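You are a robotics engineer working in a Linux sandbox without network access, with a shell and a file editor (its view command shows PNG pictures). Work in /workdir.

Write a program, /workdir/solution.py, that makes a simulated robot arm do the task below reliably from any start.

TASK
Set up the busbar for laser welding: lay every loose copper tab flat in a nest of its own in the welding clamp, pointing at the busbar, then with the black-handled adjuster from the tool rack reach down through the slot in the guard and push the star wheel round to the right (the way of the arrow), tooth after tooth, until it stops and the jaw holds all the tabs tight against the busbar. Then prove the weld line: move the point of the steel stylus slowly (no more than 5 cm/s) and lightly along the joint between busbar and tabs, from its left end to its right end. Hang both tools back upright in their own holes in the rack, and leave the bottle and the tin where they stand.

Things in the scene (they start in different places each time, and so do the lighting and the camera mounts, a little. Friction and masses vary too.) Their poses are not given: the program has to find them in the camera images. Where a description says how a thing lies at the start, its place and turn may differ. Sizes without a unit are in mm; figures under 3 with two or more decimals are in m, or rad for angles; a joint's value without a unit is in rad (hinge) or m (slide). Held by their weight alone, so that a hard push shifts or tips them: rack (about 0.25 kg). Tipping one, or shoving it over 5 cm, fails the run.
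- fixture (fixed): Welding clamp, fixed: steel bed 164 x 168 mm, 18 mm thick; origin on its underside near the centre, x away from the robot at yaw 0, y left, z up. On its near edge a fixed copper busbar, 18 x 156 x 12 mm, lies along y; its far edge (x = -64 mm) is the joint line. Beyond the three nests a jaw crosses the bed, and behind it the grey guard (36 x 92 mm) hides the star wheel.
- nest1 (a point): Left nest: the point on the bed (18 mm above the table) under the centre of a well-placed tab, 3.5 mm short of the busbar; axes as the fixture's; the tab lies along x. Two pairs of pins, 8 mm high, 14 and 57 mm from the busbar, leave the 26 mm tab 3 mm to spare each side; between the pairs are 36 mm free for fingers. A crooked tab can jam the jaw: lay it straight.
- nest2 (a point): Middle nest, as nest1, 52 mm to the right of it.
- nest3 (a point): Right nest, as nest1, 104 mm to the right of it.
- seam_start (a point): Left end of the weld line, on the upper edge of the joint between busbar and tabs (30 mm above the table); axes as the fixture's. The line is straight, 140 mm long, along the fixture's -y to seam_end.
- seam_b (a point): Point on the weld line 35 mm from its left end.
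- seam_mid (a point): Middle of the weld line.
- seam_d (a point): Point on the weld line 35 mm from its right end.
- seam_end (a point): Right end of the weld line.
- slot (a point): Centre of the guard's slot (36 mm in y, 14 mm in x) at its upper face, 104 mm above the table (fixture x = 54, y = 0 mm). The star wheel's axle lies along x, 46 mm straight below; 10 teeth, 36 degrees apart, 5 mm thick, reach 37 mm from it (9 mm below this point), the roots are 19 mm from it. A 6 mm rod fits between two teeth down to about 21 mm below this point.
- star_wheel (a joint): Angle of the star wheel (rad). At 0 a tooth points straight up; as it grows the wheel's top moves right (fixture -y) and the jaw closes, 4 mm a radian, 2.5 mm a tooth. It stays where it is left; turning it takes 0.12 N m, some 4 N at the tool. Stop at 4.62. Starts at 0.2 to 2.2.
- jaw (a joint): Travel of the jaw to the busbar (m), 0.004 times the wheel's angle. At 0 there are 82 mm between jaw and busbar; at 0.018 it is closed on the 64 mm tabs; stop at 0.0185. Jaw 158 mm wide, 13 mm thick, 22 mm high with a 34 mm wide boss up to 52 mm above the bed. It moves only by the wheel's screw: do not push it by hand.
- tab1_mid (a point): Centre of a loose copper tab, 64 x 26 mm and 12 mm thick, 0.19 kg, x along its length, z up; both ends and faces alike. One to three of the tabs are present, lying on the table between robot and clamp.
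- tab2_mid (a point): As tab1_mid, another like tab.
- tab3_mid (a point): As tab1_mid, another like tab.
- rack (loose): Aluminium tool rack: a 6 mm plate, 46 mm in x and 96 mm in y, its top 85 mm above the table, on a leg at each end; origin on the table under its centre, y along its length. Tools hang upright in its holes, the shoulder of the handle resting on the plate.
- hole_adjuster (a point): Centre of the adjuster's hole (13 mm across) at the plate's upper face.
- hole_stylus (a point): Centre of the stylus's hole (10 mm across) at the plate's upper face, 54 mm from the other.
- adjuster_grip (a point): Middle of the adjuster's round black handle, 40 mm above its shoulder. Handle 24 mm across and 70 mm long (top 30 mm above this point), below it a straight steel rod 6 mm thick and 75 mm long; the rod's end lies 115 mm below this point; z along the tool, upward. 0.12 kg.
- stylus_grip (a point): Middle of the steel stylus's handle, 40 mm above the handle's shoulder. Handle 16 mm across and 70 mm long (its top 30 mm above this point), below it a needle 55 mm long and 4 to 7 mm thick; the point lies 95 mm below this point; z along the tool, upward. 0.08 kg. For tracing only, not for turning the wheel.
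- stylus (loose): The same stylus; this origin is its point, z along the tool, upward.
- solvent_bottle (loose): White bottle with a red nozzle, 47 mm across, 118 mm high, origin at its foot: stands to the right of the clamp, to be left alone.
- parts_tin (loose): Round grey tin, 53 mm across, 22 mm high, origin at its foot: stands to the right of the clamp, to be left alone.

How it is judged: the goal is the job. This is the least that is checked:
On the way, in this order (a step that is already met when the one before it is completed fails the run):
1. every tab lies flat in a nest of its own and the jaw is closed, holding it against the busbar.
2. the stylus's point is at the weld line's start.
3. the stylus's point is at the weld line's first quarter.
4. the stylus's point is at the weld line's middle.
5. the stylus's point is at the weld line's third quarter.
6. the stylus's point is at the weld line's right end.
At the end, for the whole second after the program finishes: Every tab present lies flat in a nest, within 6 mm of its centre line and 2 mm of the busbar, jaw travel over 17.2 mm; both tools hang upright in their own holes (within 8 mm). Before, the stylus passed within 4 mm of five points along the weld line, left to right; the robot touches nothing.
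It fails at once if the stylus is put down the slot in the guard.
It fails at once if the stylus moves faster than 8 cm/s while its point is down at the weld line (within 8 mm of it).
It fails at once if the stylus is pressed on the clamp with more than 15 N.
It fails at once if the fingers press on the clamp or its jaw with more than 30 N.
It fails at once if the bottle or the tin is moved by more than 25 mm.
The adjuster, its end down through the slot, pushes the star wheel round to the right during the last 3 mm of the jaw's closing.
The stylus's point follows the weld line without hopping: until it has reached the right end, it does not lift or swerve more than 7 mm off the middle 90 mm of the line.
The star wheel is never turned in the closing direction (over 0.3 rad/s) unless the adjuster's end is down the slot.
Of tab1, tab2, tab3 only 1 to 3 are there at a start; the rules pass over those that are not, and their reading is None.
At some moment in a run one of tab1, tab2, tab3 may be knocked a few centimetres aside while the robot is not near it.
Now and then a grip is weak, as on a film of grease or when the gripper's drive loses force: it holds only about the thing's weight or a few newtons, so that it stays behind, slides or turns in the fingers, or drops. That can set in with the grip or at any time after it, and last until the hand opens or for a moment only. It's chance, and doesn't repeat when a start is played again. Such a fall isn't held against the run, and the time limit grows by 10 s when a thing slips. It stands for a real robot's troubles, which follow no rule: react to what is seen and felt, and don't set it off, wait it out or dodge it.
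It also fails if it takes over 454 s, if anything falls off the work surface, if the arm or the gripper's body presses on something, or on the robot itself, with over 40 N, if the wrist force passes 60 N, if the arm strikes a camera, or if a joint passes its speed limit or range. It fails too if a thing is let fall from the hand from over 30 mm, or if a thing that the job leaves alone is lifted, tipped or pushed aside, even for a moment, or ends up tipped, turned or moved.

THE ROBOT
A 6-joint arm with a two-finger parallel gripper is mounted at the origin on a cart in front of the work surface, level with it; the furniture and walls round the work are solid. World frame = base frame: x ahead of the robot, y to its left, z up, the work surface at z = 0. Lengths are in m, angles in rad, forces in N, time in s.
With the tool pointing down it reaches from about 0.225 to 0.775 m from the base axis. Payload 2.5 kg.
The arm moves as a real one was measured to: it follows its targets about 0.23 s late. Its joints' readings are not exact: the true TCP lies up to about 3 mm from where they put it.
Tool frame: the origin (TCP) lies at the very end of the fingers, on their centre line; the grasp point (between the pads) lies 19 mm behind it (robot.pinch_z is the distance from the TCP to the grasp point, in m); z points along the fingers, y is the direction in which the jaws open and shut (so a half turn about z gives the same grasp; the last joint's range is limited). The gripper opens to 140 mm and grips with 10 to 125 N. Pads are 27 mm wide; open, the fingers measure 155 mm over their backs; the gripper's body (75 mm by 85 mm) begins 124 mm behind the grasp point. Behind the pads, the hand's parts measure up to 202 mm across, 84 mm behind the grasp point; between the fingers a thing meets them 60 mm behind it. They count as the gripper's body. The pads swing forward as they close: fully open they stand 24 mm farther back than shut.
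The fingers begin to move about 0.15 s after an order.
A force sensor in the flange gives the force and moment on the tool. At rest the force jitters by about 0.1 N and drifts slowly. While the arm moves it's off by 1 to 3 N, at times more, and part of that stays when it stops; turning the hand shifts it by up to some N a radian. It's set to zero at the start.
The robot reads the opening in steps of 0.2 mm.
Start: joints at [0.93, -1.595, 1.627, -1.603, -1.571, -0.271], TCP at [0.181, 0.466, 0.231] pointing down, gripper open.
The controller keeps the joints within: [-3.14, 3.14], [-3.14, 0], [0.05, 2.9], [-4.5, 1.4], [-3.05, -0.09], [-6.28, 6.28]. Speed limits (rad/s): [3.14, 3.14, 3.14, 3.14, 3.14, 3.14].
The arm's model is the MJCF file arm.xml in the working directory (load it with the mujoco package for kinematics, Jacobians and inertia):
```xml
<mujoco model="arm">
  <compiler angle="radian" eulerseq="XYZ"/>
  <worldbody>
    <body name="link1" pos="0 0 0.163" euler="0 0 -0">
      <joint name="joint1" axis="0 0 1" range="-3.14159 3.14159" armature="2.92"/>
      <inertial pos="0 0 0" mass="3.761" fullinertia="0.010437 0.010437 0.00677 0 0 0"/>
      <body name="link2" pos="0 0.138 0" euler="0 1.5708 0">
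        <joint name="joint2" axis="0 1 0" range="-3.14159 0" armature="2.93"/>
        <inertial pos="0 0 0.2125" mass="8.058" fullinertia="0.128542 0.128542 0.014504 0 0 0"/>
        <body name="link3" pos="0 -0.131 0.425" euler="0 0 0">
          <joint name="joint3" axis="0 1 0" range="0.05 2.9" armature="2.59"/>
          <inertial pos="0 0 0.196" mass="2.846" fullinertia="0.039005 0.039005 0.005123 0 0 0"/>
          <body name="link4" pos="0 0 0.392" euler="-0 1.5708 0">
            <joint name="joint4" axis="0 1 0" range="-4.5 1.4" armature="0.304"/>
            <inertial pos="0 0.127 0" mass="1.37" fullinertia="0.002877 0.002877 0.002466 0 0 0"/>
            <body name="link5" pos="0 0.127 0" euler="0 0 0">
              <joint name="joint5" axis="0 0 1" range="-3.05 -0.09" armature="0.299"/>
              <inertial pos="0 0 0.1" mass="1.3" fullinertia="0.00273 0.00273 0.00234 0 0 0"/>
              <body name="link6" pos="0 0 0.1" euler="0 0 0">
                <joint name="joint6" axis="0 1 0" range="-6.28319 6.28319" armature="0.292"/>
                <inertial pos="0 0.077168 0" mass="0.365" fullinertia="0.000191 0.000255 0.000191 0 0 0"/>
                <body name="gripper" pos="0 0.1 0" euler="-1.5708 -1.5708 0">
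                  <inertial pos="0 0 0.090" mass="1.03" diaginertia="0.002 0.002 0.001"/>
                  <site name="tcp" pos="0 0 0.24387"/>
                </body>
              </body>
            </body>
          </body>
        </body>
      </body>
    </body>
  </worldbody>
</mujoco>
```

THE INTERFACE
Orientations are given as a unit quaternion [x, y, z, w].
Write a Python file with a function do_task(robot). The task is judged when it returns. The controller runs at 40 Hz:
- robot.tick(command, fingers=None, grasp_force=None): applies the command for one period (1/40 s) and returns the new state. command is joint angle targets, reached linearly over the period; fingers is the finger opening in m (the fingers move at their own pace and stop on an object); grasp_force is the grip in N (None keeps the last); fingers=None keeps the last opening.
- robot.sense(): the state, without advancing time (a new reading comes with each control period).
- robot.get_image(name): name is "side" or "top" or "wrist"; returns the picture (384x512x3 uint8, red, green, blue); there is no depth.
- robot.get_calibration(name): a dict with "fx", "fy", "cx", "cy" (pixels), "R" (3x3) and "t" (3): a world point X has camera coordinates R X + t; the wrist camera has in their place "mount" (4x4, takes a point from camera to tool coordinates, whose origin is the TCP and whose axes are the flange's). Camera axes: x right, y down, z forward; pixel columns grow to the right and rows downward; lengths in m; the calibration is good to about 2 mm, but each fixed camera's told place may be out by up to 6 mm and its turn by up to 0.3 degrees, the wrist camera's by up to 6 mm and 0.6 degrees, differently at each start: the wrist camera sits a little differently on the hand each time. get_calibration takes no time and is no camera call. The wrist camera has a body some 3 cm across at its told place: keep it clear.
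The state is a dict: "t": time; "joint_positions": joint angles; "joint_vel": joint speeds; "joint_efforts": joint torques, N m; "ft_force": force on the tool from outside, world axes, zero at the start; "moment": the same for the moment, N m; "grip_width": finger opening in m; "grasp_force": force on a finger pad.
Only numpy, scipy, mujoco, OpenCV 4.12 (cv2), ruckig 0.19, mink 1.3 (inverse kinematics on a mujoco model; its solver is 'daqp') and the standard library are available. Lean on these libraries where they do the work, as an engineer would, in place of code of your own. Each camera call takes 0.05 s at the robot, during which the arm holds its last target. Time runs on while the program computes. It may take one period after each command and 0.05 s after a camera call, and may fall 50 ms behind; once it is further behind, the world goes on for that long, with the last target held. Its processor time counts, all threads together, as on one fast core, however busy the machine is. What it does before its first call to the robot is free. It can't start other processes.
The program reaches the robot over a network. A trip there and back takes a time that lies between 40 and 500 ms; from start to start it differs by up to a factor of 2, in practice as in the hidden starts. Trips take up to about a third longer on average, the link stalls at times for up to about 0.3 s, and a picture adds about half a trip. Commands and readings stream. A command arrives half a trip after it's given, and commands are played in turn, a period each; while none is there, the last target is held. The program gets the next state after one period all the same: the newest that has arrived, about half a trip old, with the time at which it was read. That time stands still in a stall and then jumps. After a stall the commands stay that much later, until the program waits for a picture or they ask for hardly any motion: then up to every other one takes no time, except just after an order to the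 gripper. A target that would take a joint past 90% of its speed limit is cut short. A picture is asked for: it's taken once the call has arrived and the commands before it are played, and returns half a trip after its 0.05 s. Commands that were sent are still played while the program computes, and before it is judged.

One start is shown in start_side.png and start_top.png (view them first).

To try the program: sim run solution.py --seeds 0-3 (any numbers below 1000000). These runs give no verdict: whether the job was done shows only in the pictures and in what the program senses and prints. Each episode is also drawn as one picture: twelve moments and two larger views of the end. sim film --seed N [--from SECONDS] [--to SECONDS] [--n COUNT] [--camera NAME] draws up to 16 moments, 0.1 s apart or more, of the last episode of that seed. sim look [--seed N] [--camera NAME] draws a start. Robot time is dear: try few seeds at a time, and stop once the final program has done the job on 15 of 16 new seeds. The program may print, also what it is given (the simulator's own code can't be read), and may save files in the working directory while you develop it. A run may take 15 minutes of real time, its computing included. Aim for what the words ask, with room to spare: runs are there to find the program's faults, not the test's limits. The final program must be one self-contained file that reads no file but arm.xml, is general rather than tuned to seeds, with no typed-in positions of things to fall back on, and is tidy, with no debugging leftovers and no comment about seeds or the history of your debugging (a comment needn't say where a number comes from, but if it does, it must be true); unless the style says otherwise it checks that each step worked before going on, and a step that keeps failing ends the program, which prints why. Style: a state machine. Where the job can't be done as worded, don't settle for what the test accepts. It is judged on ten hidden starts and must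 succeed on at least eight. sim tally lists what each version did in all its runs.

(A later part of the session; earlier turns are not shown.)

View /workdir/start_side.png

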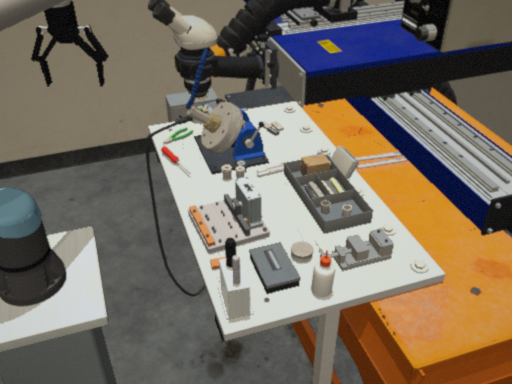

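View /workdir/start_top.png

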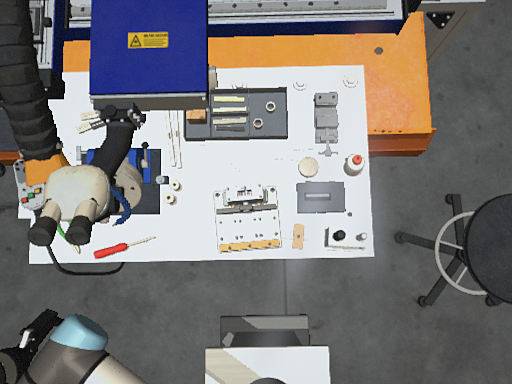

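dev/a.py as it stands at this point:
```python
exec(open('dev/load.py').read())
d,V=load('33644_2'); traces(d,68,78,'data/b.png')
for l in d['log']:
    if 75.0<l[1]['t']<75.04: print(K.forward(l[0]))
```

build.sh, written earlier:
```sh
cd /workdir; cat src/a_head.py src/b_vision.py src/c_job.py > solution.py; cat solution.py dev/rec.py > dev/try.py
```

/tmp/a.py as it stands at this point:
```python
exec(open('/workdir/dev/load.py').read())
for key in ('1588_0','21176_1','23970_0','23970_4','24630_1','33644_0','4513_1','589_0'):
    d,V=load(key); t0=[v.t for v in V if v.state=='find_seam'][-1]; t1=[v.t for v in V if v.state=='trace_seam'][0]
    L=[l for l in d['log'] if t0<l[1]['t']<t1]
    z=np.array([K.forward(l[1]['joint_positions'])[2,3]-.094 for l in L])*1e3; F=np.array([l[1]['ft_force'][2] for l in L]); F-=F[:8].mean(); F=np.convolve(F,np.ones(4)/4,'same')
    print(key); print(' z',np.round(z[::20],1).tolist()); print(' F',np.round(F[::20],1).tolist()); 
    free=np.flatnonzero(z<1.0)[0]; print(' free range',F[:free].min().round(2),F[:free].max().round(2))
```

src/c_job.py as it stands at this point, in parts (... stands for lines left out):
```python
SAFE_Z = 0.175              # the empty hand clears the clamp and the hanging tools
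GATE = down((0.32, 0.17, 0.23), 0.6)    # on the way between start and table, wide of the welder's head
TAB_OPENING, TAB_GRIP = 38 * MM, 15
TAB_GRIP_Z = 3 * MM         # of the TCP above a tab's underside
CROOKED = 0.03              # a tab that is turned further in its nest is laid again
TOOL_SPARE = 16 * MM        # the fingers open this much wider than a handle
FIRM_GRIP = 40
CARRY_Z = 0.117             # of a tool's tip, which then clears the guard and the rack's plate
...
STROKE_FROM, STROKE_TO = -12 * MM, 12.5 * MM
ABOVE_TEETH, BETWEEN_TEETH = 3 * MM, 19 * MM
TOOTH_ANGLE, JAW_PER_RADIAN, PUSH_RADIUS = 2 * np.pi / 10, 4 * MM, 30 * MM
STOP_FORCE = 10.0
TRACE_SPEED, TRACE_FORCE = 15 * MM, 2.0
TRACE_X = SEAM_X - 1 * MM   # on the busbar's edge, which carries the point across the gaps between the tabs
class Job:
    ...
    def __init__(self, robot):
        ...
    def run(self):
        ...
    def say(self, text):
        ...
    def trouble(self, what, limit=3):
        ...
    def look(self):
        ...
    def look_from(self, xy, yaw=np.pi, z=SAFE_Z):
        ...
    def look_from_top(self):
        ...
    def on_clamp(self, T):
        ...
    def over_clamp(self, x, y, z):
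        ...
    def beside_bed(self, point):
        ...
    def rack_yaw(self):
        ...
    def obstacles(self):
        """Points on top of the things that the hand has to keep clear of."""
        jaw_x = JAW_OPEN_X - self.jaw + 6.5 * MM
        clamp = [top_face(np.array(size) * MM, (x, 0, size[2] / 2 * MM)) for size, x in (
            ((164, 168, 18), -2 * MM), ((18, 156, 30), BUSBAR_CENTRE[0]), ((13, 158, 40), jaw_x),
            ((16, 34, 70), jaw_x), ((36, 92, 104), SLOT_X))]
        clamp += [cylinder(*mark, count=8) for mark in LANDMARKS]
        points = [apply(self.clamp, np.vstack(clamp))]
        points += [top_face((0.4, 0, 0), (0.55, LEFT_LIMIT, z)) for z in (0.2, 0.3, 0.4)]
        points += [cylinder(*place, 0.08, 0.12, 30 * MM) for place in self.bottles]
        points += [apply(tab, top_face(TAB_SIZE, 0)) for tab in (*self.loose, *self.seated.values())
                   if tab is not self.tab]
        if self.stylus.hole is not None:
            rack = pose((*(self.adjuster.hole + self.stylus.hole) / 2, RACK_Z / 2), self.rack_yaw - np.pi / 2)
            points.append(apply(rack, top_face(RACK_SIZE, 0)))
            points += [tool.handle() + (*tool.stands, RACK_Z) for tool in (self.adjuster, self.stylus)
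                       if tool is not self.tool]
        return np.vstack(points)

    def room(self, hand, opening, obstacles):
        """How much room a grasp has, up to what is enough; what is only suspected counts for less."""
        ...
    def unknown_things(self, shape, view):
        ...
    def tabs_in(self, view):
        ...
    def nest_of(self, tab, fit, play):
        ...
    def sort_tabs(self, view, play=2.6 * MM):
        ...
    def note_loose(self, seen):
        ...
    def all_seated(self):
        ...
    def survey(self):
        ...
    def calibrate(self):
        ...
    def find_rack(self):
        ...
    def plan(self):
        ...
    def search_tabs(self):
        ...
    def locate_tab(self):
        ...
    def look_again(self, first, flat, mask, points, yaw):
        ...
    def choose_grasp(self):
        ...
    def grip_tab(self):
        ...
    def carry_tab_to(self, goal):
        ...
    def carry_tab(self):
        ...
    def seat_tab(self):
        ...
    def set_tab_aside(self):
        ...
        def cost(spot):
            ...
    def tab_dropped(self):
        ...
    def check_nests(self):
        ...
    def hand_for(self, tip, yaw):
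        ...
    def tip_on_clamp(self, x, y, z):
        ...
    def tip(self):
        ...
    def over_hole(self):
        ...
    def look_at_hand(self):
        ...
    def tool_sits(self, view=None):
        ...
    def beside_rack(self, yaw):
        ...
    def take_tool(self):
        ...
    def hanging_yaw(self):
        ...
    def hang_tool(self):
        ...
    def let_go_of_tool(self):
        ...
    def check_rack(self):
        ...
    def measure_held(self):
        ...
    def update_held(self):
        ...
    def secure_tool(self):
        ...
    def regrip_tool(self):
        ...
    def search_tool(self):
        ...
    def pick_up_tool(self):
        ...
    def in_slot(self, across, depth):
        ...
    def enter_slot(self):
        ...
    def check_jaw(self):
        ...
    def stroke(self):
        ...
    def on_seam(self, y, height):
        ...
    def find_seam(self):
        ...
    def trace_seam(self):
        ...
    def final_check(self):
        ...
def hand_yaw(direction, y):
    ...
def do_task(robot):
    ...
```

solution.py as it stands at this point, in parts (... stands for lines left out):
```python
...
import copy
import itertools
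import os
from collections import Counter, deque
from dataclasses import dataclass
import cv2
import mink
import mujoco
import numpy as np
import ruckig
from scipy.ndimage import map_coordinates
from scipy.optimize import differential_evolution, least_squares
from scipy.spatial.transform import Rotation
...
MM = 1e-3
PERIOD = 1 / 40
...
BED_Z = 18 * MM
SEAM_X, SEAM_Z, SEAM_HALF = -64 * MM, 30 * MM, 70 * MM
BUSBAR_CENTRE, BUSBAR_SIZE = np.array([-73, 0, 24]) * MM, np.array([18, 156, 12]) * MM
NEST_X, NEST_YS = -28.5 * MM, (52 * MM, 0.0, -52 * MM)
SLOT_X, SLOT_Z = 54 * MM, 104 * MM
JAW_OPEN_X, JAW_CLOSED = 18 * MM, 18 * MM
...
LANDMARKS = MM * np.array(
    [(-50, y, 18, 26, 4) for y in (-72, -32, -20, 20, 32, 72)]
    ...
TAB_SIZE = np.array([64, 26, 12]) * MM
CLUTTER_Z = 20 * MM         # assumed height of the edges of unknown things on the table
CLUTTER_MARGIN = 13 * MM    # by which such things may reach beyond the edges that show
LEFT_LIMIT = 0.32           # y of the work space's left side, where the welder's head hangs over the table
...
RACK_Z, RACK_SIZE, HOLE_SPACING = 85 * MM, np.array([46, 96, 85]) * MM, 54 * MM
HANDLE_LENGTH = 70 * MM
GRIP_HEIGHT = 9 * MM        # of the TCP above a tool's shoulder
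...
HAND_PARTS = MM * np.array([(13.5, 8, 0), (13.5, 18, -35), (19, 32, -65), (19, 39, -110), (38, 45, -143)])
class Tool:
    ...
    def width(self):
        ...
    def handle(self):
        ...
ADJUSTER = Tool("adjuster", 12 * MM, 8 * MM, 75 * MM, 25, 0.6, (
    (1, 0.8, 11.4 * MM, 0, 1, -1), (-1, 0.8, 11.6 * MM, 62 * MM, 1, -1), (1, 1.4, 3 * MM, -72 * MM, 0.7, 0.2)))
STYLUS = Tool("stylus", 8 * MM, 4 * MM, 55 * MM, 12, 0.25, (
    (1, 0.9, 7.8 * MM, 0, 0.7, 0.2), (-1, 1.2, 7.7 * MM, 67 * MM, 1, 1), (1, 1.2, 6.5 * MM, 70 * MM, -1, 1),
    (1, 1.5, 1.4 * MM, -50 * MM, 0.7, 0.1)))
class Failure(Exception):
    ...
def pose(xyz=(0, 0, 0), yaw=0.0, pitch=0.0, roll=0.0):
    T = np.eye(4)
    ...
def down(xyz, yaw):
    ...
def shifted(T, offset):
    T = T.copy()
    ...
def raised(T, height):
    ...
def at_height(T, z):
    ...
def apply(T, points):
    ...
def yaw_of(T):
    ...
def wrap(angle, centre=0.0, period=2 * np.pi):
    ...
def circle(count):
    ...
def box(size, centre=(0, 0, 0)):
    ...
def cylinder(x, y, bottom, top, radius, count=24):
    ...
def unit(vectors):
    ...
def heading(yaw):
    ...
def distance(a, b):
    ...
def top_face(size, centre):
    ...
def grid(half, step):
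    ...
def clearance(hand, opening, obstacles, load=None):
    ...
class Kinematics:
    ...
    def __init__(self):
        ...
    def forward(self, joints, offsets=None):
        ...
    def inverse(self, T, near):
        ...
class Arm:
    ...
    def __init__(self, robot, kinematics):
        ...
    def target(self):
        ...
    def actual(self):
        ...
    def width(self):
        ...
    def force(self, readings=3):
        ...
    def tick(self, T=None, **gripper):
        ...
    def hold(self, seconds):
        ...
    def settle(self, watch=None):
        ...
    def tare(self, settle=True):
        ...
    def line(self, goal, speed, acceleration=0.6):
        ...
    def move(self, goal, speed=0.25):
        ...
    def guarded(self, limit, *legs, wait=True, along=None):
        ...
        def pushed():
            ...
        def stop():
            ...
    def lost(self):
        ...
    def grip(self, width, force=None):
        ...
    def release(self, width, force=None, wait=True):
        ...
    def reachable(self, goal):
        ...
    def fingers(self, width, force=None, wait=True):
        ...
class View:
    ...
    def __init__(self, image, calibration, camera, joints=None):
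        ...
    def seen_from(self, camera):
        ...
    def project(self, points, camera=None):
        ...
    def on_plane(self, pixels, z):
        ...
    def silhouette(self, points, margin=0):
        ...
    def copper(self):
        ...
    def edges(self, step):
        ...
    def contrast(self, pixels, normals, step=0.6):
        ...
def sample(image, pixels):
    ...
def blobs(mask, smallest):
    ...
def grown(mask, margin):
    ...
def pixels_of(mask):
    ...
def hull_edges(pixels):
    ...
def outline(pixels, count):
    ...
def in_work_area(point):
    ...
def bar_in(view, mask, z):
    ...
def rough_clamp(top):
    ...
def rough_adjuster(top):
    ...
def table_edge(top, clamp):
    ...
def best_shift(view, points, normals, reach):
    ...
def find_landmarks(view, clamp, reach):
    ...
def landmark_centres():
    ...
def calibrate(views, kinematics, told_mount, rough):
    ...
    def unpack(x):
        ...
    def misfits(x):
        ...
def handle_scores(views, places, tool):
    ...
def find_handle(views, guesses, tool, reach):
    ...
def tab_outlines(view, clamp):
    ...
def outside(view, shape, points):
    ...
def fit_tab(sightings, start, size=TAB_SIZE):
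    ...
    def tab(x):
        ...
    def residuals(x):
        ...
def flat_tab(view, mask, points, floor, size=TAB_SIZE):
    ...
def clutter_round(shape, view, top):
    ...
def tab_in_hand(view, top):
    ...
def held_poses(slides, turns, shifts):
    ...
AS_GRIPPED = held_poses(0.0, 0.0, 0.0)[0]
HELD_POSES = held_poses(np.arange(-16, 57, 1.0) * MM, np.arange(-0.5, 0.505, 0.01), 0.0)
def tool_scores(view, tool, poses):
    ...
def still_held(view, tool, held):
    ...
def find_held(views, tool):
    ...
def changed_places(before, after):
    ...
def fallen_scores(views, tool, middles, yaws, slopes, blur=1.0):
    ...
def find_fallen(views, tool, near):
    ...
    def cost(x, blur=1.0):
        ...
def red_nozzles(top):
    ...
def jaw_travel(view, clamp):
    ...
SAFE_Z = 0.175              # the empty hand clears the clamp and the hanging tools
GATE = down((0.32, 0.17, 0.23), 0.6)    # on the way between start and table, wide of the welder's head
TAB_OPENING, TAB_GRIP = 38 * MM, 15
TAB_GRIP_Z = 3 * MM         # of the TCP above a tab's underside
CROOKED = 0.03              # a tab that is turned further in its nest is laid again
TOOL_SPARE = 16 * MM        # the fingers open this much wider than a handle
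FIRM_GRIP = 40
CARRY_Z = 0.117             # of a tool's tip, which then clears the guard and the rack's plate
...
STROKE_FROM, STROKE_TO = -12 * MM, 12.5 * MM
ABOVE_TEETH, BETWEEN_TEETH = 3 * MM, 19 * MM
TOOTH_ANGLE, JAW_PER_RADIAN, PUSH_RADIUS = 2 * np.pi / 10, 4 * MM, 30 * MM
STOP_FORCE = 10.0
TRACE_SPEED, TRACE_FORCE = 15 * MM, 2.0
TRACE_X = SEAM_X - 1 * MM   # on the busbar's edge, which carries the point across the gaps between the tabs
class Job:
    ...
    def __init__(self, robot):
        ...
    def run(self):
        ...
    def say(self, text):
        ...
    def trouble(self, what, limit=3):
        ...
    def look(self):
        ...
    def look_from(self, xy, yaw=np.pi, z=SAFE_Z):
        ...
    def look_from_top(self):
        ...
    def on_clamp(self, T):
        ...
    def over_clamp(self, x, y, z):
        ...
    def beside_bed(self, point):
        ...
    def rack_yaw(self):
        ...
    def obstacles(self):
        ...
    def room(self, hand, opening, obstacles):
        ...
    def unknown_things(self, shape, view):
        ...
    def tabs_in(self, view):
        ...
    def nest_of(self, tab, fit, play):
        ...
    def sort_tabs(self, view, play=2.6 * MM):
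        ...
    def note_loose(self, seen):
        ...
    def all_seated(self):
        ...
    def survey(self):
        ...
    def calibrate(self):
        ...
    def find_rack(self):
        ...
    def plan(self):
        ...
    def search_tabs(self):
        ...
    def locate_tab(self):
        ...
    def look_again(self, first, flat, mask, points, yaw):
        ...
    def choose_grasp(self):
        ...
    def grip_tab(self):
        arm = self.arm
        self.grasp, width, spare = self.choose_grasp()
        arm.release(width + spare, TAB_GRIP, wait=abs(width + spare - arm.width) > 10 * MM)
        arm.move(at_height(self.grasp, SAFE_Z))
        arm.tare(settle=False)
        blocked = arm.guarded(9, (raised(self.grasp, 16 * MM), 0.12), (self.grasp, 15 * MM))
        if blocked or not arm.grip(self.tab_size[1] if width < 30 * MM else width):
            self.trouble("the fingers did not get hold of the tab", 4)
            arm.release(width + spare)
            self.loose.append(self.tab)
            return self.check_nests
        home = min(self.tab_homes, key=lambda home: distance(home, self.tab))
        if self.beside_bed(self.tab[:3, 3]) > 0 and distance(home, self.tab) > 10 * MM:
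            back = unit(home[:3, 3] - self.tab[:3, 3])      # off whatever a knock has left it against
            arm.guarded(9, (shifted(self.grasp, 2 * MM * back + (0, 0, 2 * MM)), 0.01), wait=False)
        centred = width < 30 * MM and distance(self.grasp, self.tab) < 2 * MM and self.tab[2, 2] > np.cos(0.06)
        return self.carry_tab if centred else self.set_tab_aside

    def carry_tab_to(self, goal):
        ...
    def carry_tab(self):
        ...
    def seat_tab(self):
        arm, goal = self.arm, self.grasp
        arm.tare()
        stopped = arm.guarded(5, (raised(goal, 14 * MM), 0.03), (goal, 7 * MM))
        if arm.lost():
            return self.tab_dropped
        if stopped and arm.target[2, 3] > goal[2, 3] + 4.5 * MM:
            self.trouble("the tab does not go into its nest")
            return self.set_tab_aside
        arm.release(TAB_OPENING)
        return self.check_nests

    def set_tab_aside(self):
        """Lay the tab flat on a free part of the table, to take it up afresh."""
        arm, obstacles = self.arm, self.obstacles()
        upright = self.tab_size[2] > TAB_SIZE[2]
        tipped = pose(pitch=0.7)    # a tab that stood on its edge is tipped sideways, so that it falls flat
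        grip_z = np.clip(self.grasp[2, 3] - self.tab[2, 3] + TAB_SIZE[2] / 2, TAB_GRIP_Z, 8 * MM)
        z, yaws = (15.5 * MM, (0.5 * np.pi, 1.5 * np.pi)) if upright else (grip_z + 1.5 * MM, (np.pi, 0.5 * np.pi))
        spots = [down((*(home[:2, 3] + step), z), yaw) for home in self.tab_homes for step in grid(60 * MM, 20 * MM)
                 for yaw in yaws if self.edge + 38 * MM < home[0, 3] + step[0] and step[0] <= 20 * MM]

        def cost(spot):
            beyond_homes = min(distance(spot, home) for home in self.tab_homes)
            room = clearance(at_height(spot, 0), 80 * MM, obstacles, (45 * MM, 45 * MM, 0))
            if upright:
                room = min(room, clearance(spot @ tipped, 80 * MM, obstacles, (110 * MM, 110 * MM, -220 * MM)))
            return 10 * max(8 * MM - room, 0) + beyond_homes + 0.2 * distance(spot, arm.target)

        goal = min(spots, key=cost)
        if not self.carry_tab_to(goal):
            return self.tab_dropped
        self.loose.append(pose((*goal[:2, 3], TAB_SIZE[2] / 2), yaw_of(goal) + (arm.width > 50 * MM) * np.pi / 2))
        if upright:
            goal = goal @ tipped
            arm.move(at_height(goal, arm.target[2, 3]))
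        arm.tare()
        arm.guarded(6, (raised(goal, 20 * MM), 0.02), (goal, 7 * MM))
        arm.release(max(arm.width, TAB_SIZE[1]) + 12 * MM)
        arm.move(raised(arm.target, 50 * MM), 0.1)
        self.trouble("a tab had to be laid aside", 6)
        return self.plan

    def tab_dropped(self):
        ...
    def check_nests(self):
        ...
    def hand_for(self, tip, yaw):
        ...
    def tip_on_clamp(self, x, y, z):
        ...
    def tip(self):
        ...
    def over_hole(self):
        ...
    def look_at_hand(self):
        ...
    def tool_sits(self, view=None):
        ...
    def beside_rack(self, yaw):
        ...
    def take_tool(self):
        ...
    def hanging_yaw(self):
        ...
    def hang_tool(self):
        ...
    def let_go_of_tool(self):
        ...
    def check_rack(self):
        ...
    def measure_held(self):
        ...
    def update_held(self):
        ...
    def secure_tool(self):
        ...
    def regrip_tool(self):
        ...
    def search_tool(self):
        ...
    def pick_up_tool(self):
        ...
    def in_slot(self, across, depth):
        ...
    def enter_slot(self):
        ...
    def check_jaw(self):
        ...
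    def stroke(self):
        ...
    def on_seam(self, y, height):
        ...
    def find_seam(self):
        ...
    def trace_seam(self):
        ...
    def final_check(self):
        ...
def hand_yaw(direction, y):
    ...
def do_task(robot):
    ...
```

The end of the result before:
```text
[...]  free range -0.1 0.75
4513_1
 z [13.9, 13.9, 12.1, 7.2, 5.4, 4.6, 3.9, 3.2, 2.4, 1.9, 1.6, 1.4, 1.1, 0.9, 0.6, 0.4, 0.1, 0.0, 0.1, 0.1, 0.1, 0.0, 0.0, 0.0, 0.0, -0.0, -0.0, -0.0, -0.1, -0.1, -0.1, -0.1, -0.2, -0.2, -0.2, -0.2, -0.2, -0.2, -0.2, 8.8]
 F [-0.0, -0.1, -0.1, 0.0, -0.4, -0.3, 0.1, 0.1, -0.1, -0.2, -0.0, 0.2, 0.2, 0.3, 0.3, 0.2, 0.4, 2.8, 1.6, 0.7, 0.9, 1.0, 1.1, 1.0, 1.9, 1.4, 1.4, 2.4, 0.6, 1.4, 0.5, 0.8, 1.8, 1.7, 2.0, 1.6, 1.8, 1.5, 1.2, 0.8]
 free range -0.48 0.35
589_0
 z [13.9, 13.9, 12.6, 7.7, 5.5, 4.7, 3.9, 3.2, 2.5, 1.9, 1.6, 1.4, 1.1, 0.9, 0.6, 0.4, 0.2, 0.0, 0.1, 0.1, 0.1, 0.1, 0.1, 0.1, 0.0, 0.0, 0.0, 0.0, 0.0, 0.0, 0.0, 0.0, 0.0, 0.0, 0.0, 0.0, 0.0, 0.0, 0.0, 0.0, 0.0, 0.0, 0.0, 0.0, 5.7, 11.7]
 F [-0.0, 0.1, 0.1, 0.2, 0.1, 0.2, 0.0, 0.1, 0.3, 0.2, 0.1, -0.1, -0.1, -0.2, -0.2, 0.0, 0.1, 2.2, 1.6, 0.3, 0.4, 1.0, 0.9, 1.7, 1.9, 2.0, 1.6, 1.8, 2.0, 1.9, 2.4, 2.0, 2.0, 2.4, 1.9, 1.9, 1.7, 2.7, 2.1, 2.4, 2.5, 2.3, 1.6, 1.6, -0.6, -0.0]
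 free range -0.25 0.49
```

```bash
cd /workdir && cat > /tmp/a.py <<'E'
exec(open('/workdir/dev/load.py').read())
for key in ('1588_0','21176_1','23970_0','23970_4','24630_1','33644_0','4513_1','589_0'):
    d,V=load(key); t0=[v.t for v in V if v.state=='find_seam'][-1]
    L=[l for l in d['log'] if t0<l[1]['t']<t0+12]
    zc=np.array([K.forward(l[0])[2,3]-.094 for l in L])*1e3; F=np.array([l[1]['ft_force'][2] for l in L]); F-=F[:8].mean()
    i=np.flatnonzero(F>.9)[0]; z=K.forward(L[i][1]['joint_positions'])[2,3]*1e3-94
    print(key,'peak %.1f zcontact %.2f zcmd min %.2f'%(F.max(),z,zc.min()))
E
python3 /tmp/a.py
python3 - <<'E'
exec(open('/tmp/sub.py').read())
sub('/workdir/src/c_job.py',[
("""                       if tool is not self.tool]
        return np.vstack(points)
""","""                       if tool is not self.tool]
        else:
            points.append(cylinder(*self.adjuster.stands, RACK_Z, RACK_Z + HANDLE_LENGTH, HOLE_SPACING + 10 * MM))
        return np.vstack(points)
""")])
E
sh dev/build.sh; cat dev/try.py > dev/inject2.py; cat >> dev/inject2.py <<'E'
_p=Job.plan
Job.plan=lambda s: None if s.seated else _p(s)
E
cat dev/try.py dev/tail.py > dev/inject.py; (sim run dev/inject.py --seeds 5 > /tmp/edge.txt 2>&1 &) ; sim run dev/inject2.py --seeds 101; while ! grep -q ' run$' /tmp/edge.txt; do sleep 5; done; cat /tmp/edge.txt
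```

```text
1588_0 peak 3.7 zcontact 0.11 zcmd min -0.28
21176_1 peak 3.4 zcontact 0.04 zcmd min -0.36
23970_0 peak 3.2 zcontact -0.08 zcmd min -0.33
23970_4 peak 3.3 zcontact -0.04 zcmd min -0.31
24630_1 peak 3.2 zcontact 0.14 zcmd min -0.19
33644_0 peak 3.6 zcontact 11.70 zcmd min -0.24
4513_1 peak 3.4 zcontact 0.09 zcmd min -0.21
589_0 peak 3.3 zcontact 0.13 zcmd min -0.23
seed 101: ran (89.45 s, 0.47 s of it while the program computed)
  peaks (forces smoothed over 0.04 s; joint_speed as a share of its limit): {'wrist_N': 3.91, 'joint_speed': 0.53}
  printed:
    KEY 6334_0
       0.0 s  survey: 3 tabs
      14.5 s  calibrate: clamp at [0.5888 0.027 ], yaw 0.018, jaw travel 8.5 mm
      21.6 s  find_rack: adjuster at [ 0.427  -0.1583], stylus at [ 0.4223 -0.212 ]
      41.2 s  set_tab_aside: a tab had to be laid aside
      45.5 s  locate_tab: a tab is not where it was
      64.7 s  set_tab_aside: a tab had to be laid aside
      87.8 s  check_nests: 1 of 3 tabs seated
    wall 172 cpu 8
seed 101 drawn, picture: /workdir/pics/film_47_101.png
1 run
seed 5: ran (154.84 s, 0.78 s of it while the program computed)
  peaks (forces smoothed over 0.04 s; joint_speed as a share of its limit): {'wrist_N': 38.41, 'joint_speed': 0.49}
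  printed:
    KEY 24630_6
       0.0 s  survey: 3 tabs
      14.1 s  calibrate: clamp at [0.587  0.0521], yaw -0.061, jaw travel 3.7 mm
      35.2 s  check_nests: 1 of 3 tabs seated
      54.8 s  check_nests: 2 of 3 tabs seated
    DEPOSIT edge
      83.7 s  check_nests: 1 of 3 tabs seated
     104.4 s  check_nests: 2 of 3 tabs seated
     128.0 s  set_tab_aside: a tab had to be laid aside
     132.5 s  locate_tab: a tab is not where it was
     153.2 s  check_nests: 3 of 3 tabs seated
    wall 300 cpu 14
seed 5 drawn, picture: /workdir/pics/film_48_5.png
1 run
```

```bash
cd /workdir && python3 - <<'E'
import cv2,numpy as np
im=cv2.imread('pics/part_9_101.png'); o=[]
for r in range(3):
  for c in range(4):
    t=cv2.resize(im[r*225+100:r*225+180,c*300+140:c*300+168],None,fx=6,fy=6,interpolation=cv2.INTER_CUBIC); o.append(t)
cv2.imwrite('/tmp/z.png',np.hstack(o))
E
cat > /tmp/a.py <<'E'
exec(open('/workdir/dev/load.py').read())
for k in ('24630_6','6334_0','4513_6','23970_4'): d,V=load(k); print(k); peaks(d)
E
python3 /tmp/a.py
```

View /tmp/z.png

```text
24630_6
   23.65 [-2.9394 -0.5299 16.2837] [0.4181 0.1404 0.003 ] 0.024888
   72.325 [-1.4136 -2.7057 14.563 ] [ 0.43  -0.05   0.007] 0.062708
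   115.775 [-3.795   0.6193 16.6513] [ 0.4302 -0.0458  0.013 ] 0.062952
   140.5917 [-6.1424 -3.9777 16.4867] [0.4186 0.1514 0.003 ] 0.024888
   149.5333 [-9.259  -2.9443 39.4592] [0.563  0.0534 0.0254] 0.024888
6334_0
4513_6
23970_4
   105.225 [-2.4395  2.0739 15.6616] [ 0.4303 -0.2013  0.096 ] 0.02318
   222.0167 [-1.6908 11.9783  0.6186] [0.5424 0.0294 0.1689] 0.023424
```

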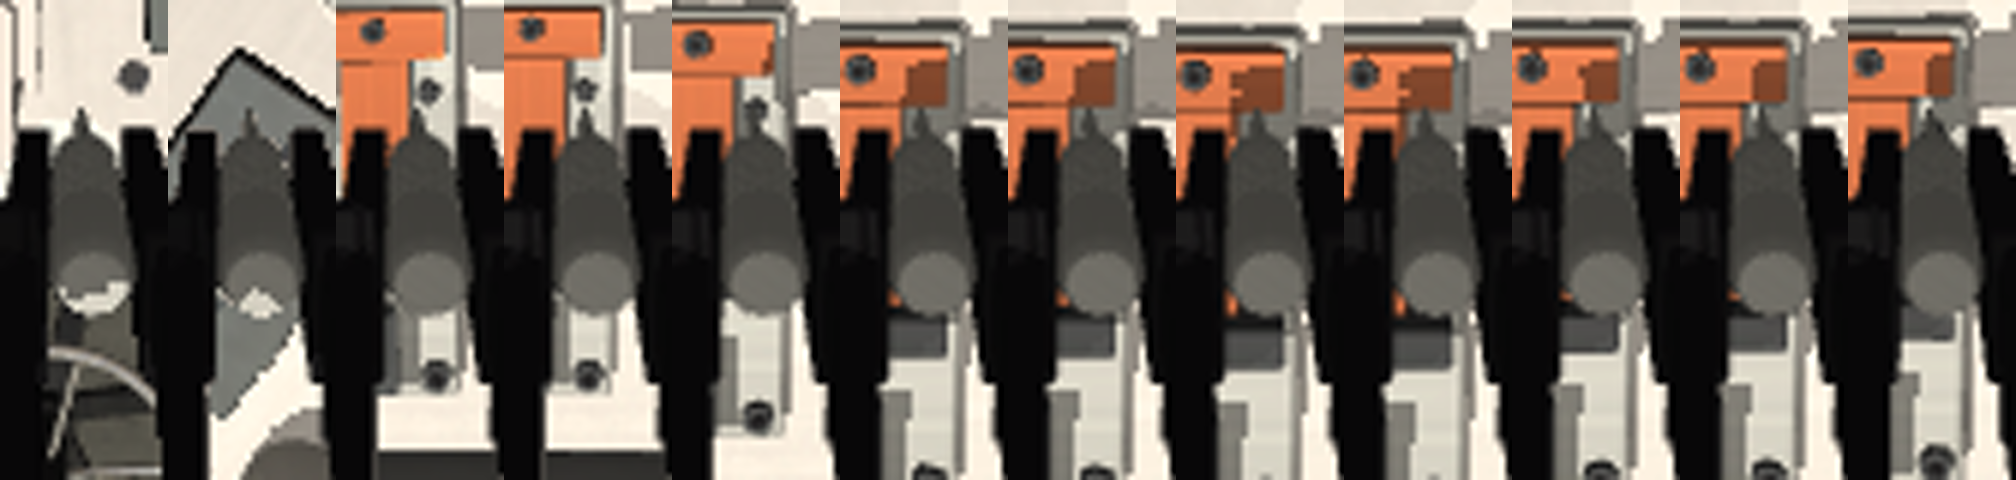

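```bash
cd /workdir && cat > /tmp/a.py <<'E'
exec(open('/workdir/dev/load.py').read())
d,V=load('24630_6'); C=np.linalg.inv(d['clamp'])
for l in d['log'][::4]:
    st=l[1]; T=C@K.forward(st['joint_positions'])
    if 140.3<st['t']<142.5 or 148.6<st['t']<150.6: print(round(st['t'],2),T[:3,3]*1e3,round(K.forward(l[0])[2,3]*1e3,1),np.round(st['ft_force'],1),round(st['grip_width'],4),round(st['grasp_force'],1))
g=[(l[1]['t'],l[1]['grasp_force']) for l in d['log'] if 140.8<l[1]['t']<150]; print(min(g,key=lambda a:a[1]))
W=[v for v in V if v.state=='carry_tab']
for v in W:
    s=v.seen_from(d['mount']); print(v.t,[None if (r:=tab_in_hand(s,z*1e-3)) is None else round(r*1e3,1) for z in range(-13,0)])
sheet(W,'/tmp/s.png',(216,130,296,290),4,4)
E
python3 /tmp/a.py
```

View /tmp/s.png

```text
140.37 [-174.2186   88.7896    3.006 ] 3.0 [-1.1 -3.9  0.6] 0.0381 0.0
140.44 [-174.2119   88.7861    3.0033] 3.0 [-1.1 -4.   0.4] 0.0381 0.0
140.53 [-174.2099   88.7914    3.0045] 3.0 [-1.  -3.8  0.5] 0.0371 0.0
140.62 [-174.0752   88.7712    3.1256] 3.0 [-1.7 -3.8  2.6] 0.0249 16.4
140.75 [-174.0909   88.783     3.1054] 3.0 [-1.3 -4.2  1.7] 0.0249 16.2
140.83 [-174.0895   88.7729    3.1016] 3.4 [-1.  -3.9  1.8] 0.0249 16.2
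140.94 [-174.0869   88.7782    3.1105] 4.1 [-1.2 -3.6  1.8] 0.0249 16.2
141.02 [-174.0869   88.7782    3.1105] 4.8 [-1.3 -3.8  2. ] 0.0249 16.2
141.22 [-174.0793   88.7412    3.1209] 5.0 [-0.7 -3.6  0.4] 0.0249 16.1
141.3 [-174.2487   88.5705    3.171 ] 6.6 [-1.2 -3.7 -1.6] 0.0249 15.9
141.42 [-174.3383   88.0507    3.6031] 13.2 [-1.1 -3.4 -1.7] 0.0249 15.9
141.47 [-174.3199   87.716     3.9276] 22.9 [-1.3 -3.6 -1.9] 0.0249 15.9
141.57 [-174.2864   87.2798    4.379 ] 32.9 [-0.9 -4.  -1.9] 0.0249 15.9
141.71 [-174.3432   86.9268    5.3804] 42.9 [-0.7 -4.1 -2.1] 0.0249 15.9
141.81 [-174.4064   86.8277    8.4888] 52.9 [-0.9 -3.6 -3.1] 0.0249 15.9
141.9 [-174.3336   86.795    14.0519] 62.9 [-1.2 -3.5 -1.9] 0.0249 15.9
142.0 [-174.2177   86.7901   22.1268] 72.9 [-0.8 -2.9 -2.7] 0.0249 15.9
142.11 [-174.0993   86.8018   31.6821] 82.9 [-1.2 -3.9 -2.2] 0.0249 15.9
142.21 [-174.0963   86.797    40.7092] 92.6 [-1.1 -3.7 -2.3] 0.0249 15.9
142.32 [-174.0521   86.7972   50.8433] 98.7 [-0.8 -4.1 -2.4] 0.0249 15.9
142.4 [-174.0542   86.8062   58.7166] 100.0 [-1.4 -3.8 -2.2] 0.0249 15.9
142.49 [-174.027    86.7945   67.5175] 100.0 [-0.9 -3.4 -2.2] 0.0249 15.9
148.62 [-25.9465   0.0119  28.6564] 25.1 [-1.1 -3.5 -1.8] 0.0249 16.3
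148.73 [-25.9464   0.0119  27.948 ] 24.4 [-1.  -3.4 -1.4] 0.0249 16.3
148.82 [-25.9494   0.008   27.4185] 23.7 [-1.3 -3.3 -1.4] 0.0249 16.3
148.92 [-25.9479   0.0145  26.7563] 23.0 [-1.2 -3.8 -1.3] 0.0249 16.3
149.02 [-25.947    0.0144  26.0781] 22.3 [-1.3 -3.4 -0.1] 0.0249 16.4
149.09 [-25.6598  -0.0029  25.9415] 22.1 [-2.8 -3.1  8. ] 0.0249 17.1
149.2 [-25.2343  -0.0335  25.7967] 24.0 [-4.  -3.  16.8] 0.0249 17.7
149.32 [-24.736   -0.0527  25.6461] 25.9 [-6.3 -2.9 26.5] 0.0249 18.5
149.41 [-24.4194  -0.0766  25.5494] 26.0 [-7.7 -3.1 32.1] 0.0249 19.0
149.51 [-24.0507  -0.0999  25.438 ] 26.0 [-8.6 -3.2 37.5] 0.0249 19.4
149.62 [-24.0403  -0.0966  25.4142] 26.0 [-6.8 -3.  32.6] 0.0249 19.1
149.72 [-24.186   -0.077   25.6751] 26.0 [ 1.4 -3.5 12.6] 0.0249 17.5
149.81 [-24.7755  -0.0733  25.7983] 26.0 [ 0.5 -3.4  6.2] 0.0249 17.0
149.93 [-25.6687  -0.0088  25.651 ] 26.0 [-1.5 -2.7 -0.1] 0.0371 0.0
150.03 [-25.7316   0.003   25.7949] 26.3 [-1.  -3.   0.1] 0.0381 0.0
150.13 [-25.7625   0.0056  25.8926] 30.2 [-1.2 -2.9  0.5] 0.0381 0.0
150.22 [-25.7701   0.0063  25.9253] 39.9 [-1.2 -2.9  0.3] 0.0381 0.0
150.33 [-25.7661   0.0059  25.9547] 55.7 [-1.  -3.1  0. ] 0.0381 0.0
150.38 [-25.7613   0.0055  25.9627] 77.3 [-1.1 -3.   0. ] 0.0381 0.0
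150.53 [-25.8427   0.0082  26.614 ] 102.0 [-1.2 -3.1 -0.4] 0.0381 0.0
(149.875, 0.0)
27.3917 [np.float64(1.7), np.float64(1.4), np.float64(1.1), np.float64(0.8), np.float64(0.5), np.float64(0.2), np.float64(-0.1), np.float64(-0.4), np.float64(-0.7), np.float64(-1.1), np.float64(-1.3), np.float64(-1.7), np.float64(-2.0)]
46.6083 [np.float64(1.5), np.float64(1.1), np.float64(0.9), np.float64(0.6), np.float64(0.3), np.float64(0.0), np.float64(-0.4), np.float64(-0.6), np.float64(-1.0), np.float64(-1.3), np.float64(-1.5), np.float64(-1.9), np.float64(-2.1)]
96.3167 [np.float64(1.4), np.float64(1.1), np.float64(0.8), np.float64(0.5), np.float64(0.1), np.float64(-0.1), np.float64(-0.5), np.float64(-0.8), np.float64(-1.1), np.float64(-1.4), np.float64(-1.8), np.float64(-2.0), np.float64(-2.4)]
145.9083 [None, None, np.float64(2.4), np.float64(2.1), np.float64(1.7), np.float64(1.5), np.float64(1.1), np.float64(0.9), np.float64(0.5), np.float64(0.3), np.float64(0.0), np.float64(-0.4), np.float64(-0.6)]
```

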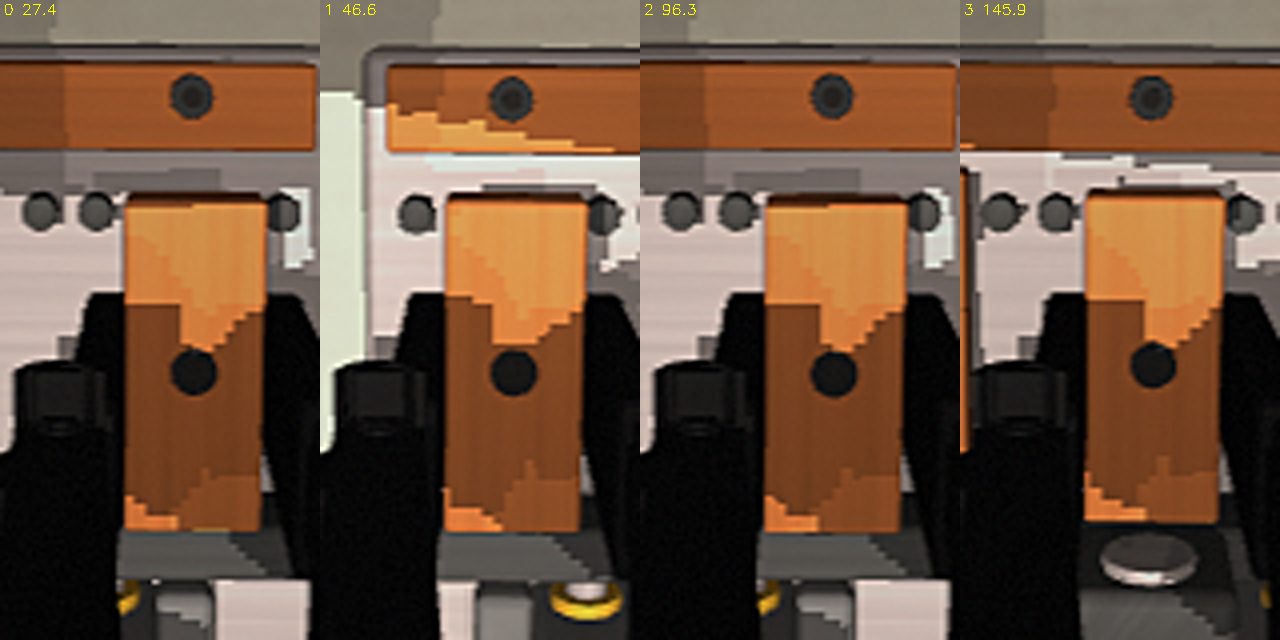

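```bash
cd /workdir && cat > /tmp/a.py <<'E'
exec(open('/workdir/dev/load.py').read())
d,V=load('6334_0'); j=job(d)
W=[v for v in V if 22<v.t<80]
for v in W: print(round(v.t,1),v.state,v.hand[:3,3],[(t[:2,3].round(3).tolist(),round(wrap(yaw_of(t),0,np.pi),2),round(f,2)) for t,f,_ in j.tabs_in(v)])
sheet(W,'/tmp/s.png',None,1,3)
for l in d['log'][::40]:
    st=l[1]; T=K.forward(st['joint_positions'])
    if 28<st['t']<68: print(round(st['t'],1),T[:3,3]*1e3,round(yaw_of(T),2),np.round(st['ft_force'],1),round(st['grip_width'],4))
E
python3 /tmp/a.py
```

View /tmp/s.png

```text
24.8 locate_tab [ 0.4979 -0.0834  0.175 ] [([0.424, -0.089], np.float64(0.07), np.float64(1.0)), ([0.428, 0.049], np.float64(0.88), np.float64(1.0)), ([0.455, 0.161], np.float64(1.21), np.float64(1.0))]
45.5 locate_tab [ 0.4981 -0.0698  0.175 ] [([0.386, -0.088], np.float64(0.06), np.float64(1.0)), ([0.428, 0.049], np.float64(0.88), np.float64(1.0)), ([0.455, 0.161], np.float64(1.21), np.float64(1.0))]
47.5 locate_tab [ 0.4589 -0.0835  0.175 ] [([0.385, -0.088], np.float64(0.06), np.float64(1.0)), ([0.428, 0.049], np.float64(0.88), np.float64(1.0)), ([0.455, 0.161], np.float64(1.21), np.float64(1.0))]
70.0 locate_tab [0.4246 0.0038 0.175 ] [([0.425, -0.079], np.float64(1.57), np.float64(1.0)), ([0.428, 0.049], np.float64(0.89), np.float64(0.97)), ([0.454, 0.157], np.float64(1.21), np.float64(0.73))]
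79.7 carry_tab [ 0.562  -0.0254  0.0578] [([0.428, 0.049], np.float64(0.89), np.float64(1.0)), ([0.454, 0.159], np.float64(1.21), np.float64(0.83)), ([0.57, -0.022], np.float64(0.03), np.float64(0.45))]
28.6 [424.098  -89.6267 108.6427] 1.65 [-1.5 -0.4 -0.6] 0.0759
29.6 [423.8439 -89.4756  19.4595] 1.65 [-1.6 -0.8  0.3] 0.0759
30.5 [423.8404 -89.4783   4.9436] 1.65 [-1.7 -0.2  0.1] 0.0759
31.6 [423.9474 -89.5695   3.1208] 1.65 [-1.9 -0.7  2.3] 0.063
32.7 [423.8155 -89.4697  26.1595] 1.65 [-1.1 -1.2 -2.9] 0.063
33.7 [424.4298 -70.5684  57.8531] 1.57 [-1.4  0.  -2.2] 0.063
34.7 [424.4442 -69.69    57.8595] 1.57 [-1.2 -1.2 -1.8] 0.063
35.7 [424.4442 -69.69    43.303 ] 1.57 [-1.6  0.  -1.7] 0.063
36.7 [424.4228 -69.6788  24.9029] 1.57 [-1.3 -0.1 -1.8] 0.063
37.7 [424.4405 -69.6881  17.7778] 1.57 [-0.9 -0.6 -2. ] 0.063
38.7 [424.4352 -69.6853  11.1304] 1.57 [-1.4 -0.6 -1.8] 0.063
39.7 [424.4312 -69.6832   4.5675] 1.57 [-1.3 -0.4 -1.8] 0.063
40.7 [424.5782 -69.755    4.4991] 1.57 [-1.2 -0.6  0.3] 0.0749
41.7 [424.8064 -69.8728  50.0997] 1.57 [-1.4 -0.6  0.1] 0.0749
42.7 [425.1814 -70.0631 162.9931] 1.57 [-1.1 -0.3  0.1] 0.0749
43.7 [461.1065 -69.8355 175.1007] 2.35 [-3.5 -3.3 -0.4] 0.0749
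44.7 [498.0419 -69.7579 174.9927] 3.14 [-2.  -4.6  0.3] 0.0749
46.2 [489.3204 -72.8976 174.9812] -3.13 [-0.3 -4.7  0.1] 0.0749
47.8 [458.9331 -83.4663 175.0016] -3.08 [-0.9 -4.2 -0.1] 0.0749
48.7 [458.9351 -83.4627 174.9962] -3.08 [-1.1 -4.1  0.2] 0.0329
49.8 [379.5598 -88.5445 175.1984] -3.08 [-0.8 -5.   0.2] 0.0329
50.7 [376.5715 -88.8074  91.8565] -3.08 [-1.5 -4.2  0.4] 0.0329
51.7 [376.246  -88.6019  15.3909] -3.08 [-1.3 -4.9  0.3] 0.0329
52.7 [376.2294 -88.5859   3.2141] -3.08 [-1.2 -4.5 -0.2] 0.0329
53.7 [376.3449 -88.6471   3.0953] -3.08 [-1.6 -4.3  1.8] 0.0251
54.9 [378.0616 -88.5988  17.2216] -3.08 [-1.4 -4.9 -2.8] 0.0251
55.9 [386.2073 -85.3273  57.8564] 2.91 [-2.2 -4.7 -2.1] 0.0251
56.9 [422.4925 -70.4891  57.8899] 1.64 [-1.7 -1.3 -1.7] 0.0251
57.9 [424.4455 -69.6813  57.8632] 1.57 [-1.7 -0.6 -2.1] 0.0251
58.9 [424.4513 -69.6844  47.5163] 1.57 [-1.2 -0.4 -1.4] 0.0251
59.8 [424.445  -69.6811  29.0579] 1.57 [-1.3 -0.5 -1.7] 0.0251
60.9 [424.4389 -69.6779  19.5389] 1.57 [-1.6 -0.3 -1.9] 0.0251
61.9 [424.4305 -69.6782  12.637 ] 1.57 [-1.4 -0.4 -1.6] 0.0251
62.8 [424.4296 -69.6777   5.9315] 1.57 [-1.4 -0.1 -1.6] 0.0251
63.9 [424.552  -69.7414   4.4586] 1.57 [-1.4 -0.2  0.2] 0.0376
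64.9 [424.7578 -69.8484  34.797 ] 1.57 [-1.1  0.1  0.1] 0.0381
65.9 [425.1056 -70.0339 104.1403] 1.57 [-1.1  0.  -1. ] 0.0381
66.8 [424.5878 -63.1007 174.9369] 1.29 [ 0.5 -0.6  0.4] 0.0381
67.8 [424.6016 -29.2662 174.9997] -0.16 [ 2.9 -1.1  1. ] 0.0381
```

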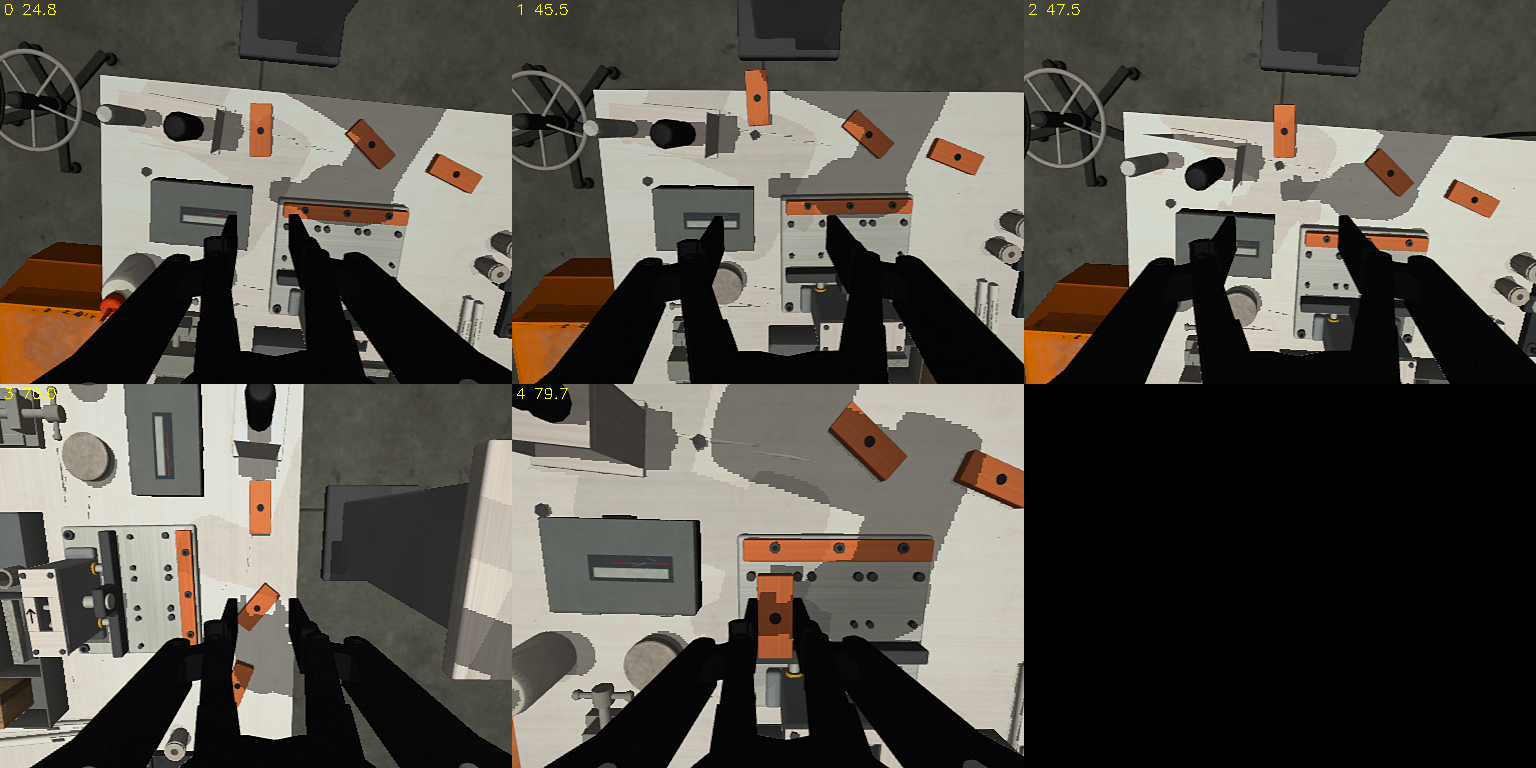

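```bash
cd /workdir && python3 - <<'E'
exec(open('/tmp/sub.py').read())
sub('/workdir/src/c_job.py',[
("(raised(self.grasp, 16 * MM), 0.12), (self.grasp, 15 * MM))","(raised(self.grasp, 11 * MM), 0.12), (self.grasp, 5 * MM))"),
("blocked = arm.guarded(9, (raised(self.grasp","blocked = arm.guarded(8, (raised(self.grasp"),
("arm.guarded(5, (raised(goal, 14 * MM), 0.03), (goal, 7 * MM))","arm.guarded(5, (raised(goal, 11 * MM), 0.03), (goal, 3.5 * MM))"),
("arm.guarded(6, (raised(goal, 20 * MM), 0.02), (goal, 7 * MM))","arm.guarded(6, (raised(goal, 20 * MM), 0.03), (raised(goal, 9 * MM), 7 * MM), (goal, 3.5 * MM))"),
("""        arm.tare()
        descent = [(self.on_seam(SEAM_HALF, z * MM), speed * MM) for z, speed in ((6, 10), (2, 1.5), (-2.5, 0.5))]
        touched = arm.guarded(1.5, *descent, along=(0, 0, 1))
""","""        # Ever slower and more sensitive, with a tare before each stage, as moving puts the force sensor off.
        for height, speed, limit in ((7 * MM, 10 * MM, 4), (2 * MM, 1.2 * MM, 2), (-2.5 * MM, 0.5 * MM, 1.5)):
            arm.tare()
            touched = arm.guarded(limit, (self.on_seam(SEAM_HALF, height), speed), along=(0, 0, 1))
            if touched:
                break
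"""),
])
E
sh dev/build.sh; awk 'length>120' solution.py; md5sum solution.py; time sim run solution.py --seeds 103-106
```

```text
ff99bcfcbca5d4c23b4b5f678cc5d02a  solution.py
seed 103: ran (182.02 s, 0.45 s of it while the program computed)
  peaks (forces smoothed over 0.04 s; joint_speed as a share of its limit): {'wrist_N': 11.97, 'joint_speed': 0.48}
  printed:
       0.0 s  survey: 1 tabs
      13.3 s  calibrate: clamp at [0.5702 0.0369], yaw 0.074, jaw travel 6.4 mm
      34.7 s  check_nests: 1 of 1 tabs seated
      40.2 s  find_rack: adjuster at [ 0.4341 -0.1904], stylus at [ 0.4386 -0.2441]
      57.6 s  check_jaw: jaw travel 6.5 mm, 1 tabs seated
      66.5 s  check_jaw: jaw travel 7.2 mm, 1 tabs seated
      74.6 s  check_jaw: jaw travel 9.7 mm, 1 tabs seated
      82.6 s  check_jaw: jaw travel 12.5 mm, 1 tabs seated
      90.5 s  check_jaw: jaw travel 14.9 mm, 1 tabs seated
      98.5 s  check_jaw: jaw travel 17.3 mm, 1 tabs seated
     107.0 s  check_jaw: jaw travel 18.5 mm, 1 tabs seated
     122.9 s  check_rack: both tools hang in their holes
     160.2 s  trace_seam: traced with 0.2 to 3.1 N, mean 1.8 N
     177.6 s  check_rack: both tools hang in their holes
     180.5 s  final_check: done: jaw travel 18.3 mm, widest gap to the busbar -0.8 mm
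seed 104: ran (57.97 s, 0.28 s of it while the program computed)
  peaks (forces smoothed over 0.04 s; joint_speed as a share of its limit): {'wrist_N': 3.33, 'joint_speed': 0.5}
  printed:
       0.0 s  survey: 1 tabs
      12.7 s  calibrate: clamp at [0.5248 0.0912], yaw -0.094, jaw travel 7.8 mm
      19.5 s  find_rack: adjuster at [ 0.4181 -0.1975], stylus at [ 0.4153 -0.2511]
      29.1 s  tab_dropped: the tab has slipped out of the fingers
      32.6 s  check_nests: 0 of 1 tabs seated
      35.1 s  locate_tab: a tab is not where it was
      45.2 s  search_tabs: a tab is nowhere to be seen on the table
      47.2 s  check_nests: 0 of 1 tabs seated
      56.5 s  search_tabs: a tab is nowhere to be seen on the table
      56.5 s  search_tabs: giving up: a tab is nowhere to be seen on the table (2 times)
seed 105: ran (232.89 s, 0.93 s of it while the program computed)
  peaks (forces smoothed over 0.04 s; joint_speed as a share of its limit): {'wrist_N': 23.35, 'joint_speed': 0.49}
  printed:
       0.0 s  survey: 2 tabs
      15.1 s  calibrate: clamp at [0.5842 0.0621], yaw 0.000, jaw travel 2.7 mm
      22.6 s  find_rack: adjuster at [ 0.4204 -0.1971], stylus at [ 0.4216 -0.2511]
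      44.2 s  check_nests: 1 of 2 tabs seated
      46.8 s  locate_tab: a tab is not where it was
      68.7 s  check_nests: 2 of 2 tabs seated
      89.2 s  check_jaw: jaw travel 2.7 mm, 2 tabs seated
     100.0 s  check_jaw: jaw travel 4.9 mm, 2 tabs seated
     108.3 s  check_jaw: jaw travel 7.5 mm, 2 tabs seated
     116.7 s  check_jaw: jaw travel 9.9 mm, 2 tabs seated
     125.2 s  check_jaw: jaw travel 12.4 mm, 2 tabs seated
     133.5 s  check_jaw: jaw travel 15.0 mm, 2 tabs seated
     141.9 s  check_jaw: jaw travel 17.5 mm, 2 tabs seated
     151.1 s  check_jaw: jaw travel 18.4 mm, 2 tabs seated
     168.6 s  check_rack: both tools hang in their holes
     208.8 s  trace_seam: traced with 0.6 to 3.2 N, mean 1.7 N
     227.6 s  check_rack: both tools hang in their holes
     231.2 s  final_check: done: jaw travel 18.1 mm, widest gap to the busbar -0.3 mm
seed 106: stopped at 74.60 s: the arm or the gripper's body pressed on something with over 40 N (gripper body on laser_head_c30) (74.6 s, 0.5 s of it while the program computed)
  peaks (forces smoothed over 0.04 s; joint_speed as a share of its limit): {'wrist_N': 41.05, 'joint_speed': 0.51}
  printed:
       0.0 s  survey: 3 tabs
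      13.3 s  calibrate: clamp at [0.5739 0.012 ], yaw -0.021, jaw travel 3.2 mm
      19.9 s  find_rack: adjuster at [ 0.4407 -0.1723], stylus at [ 0.4301 -0.2251]
      42.9 s  check_nests: 1 of 3 tabs seated
      67.7 s  set_tab_aside: a tab had to be laid aside
      71.7 s  locate_tab: a tab is not where it was
seed 103 drawn, picture: /workdir/pics/film_52_103.png
seed 104 drawn, picture: /workdir/pics/film_52_104.png
seed 105 drawn, picture: /workdir/pics/film_52_105.png
seed 106 drawn, picture: /workdir/pics/film_52_106.png
4 run

real	7m54.629s
user	0m0.058s
sys	0m0.009s
```

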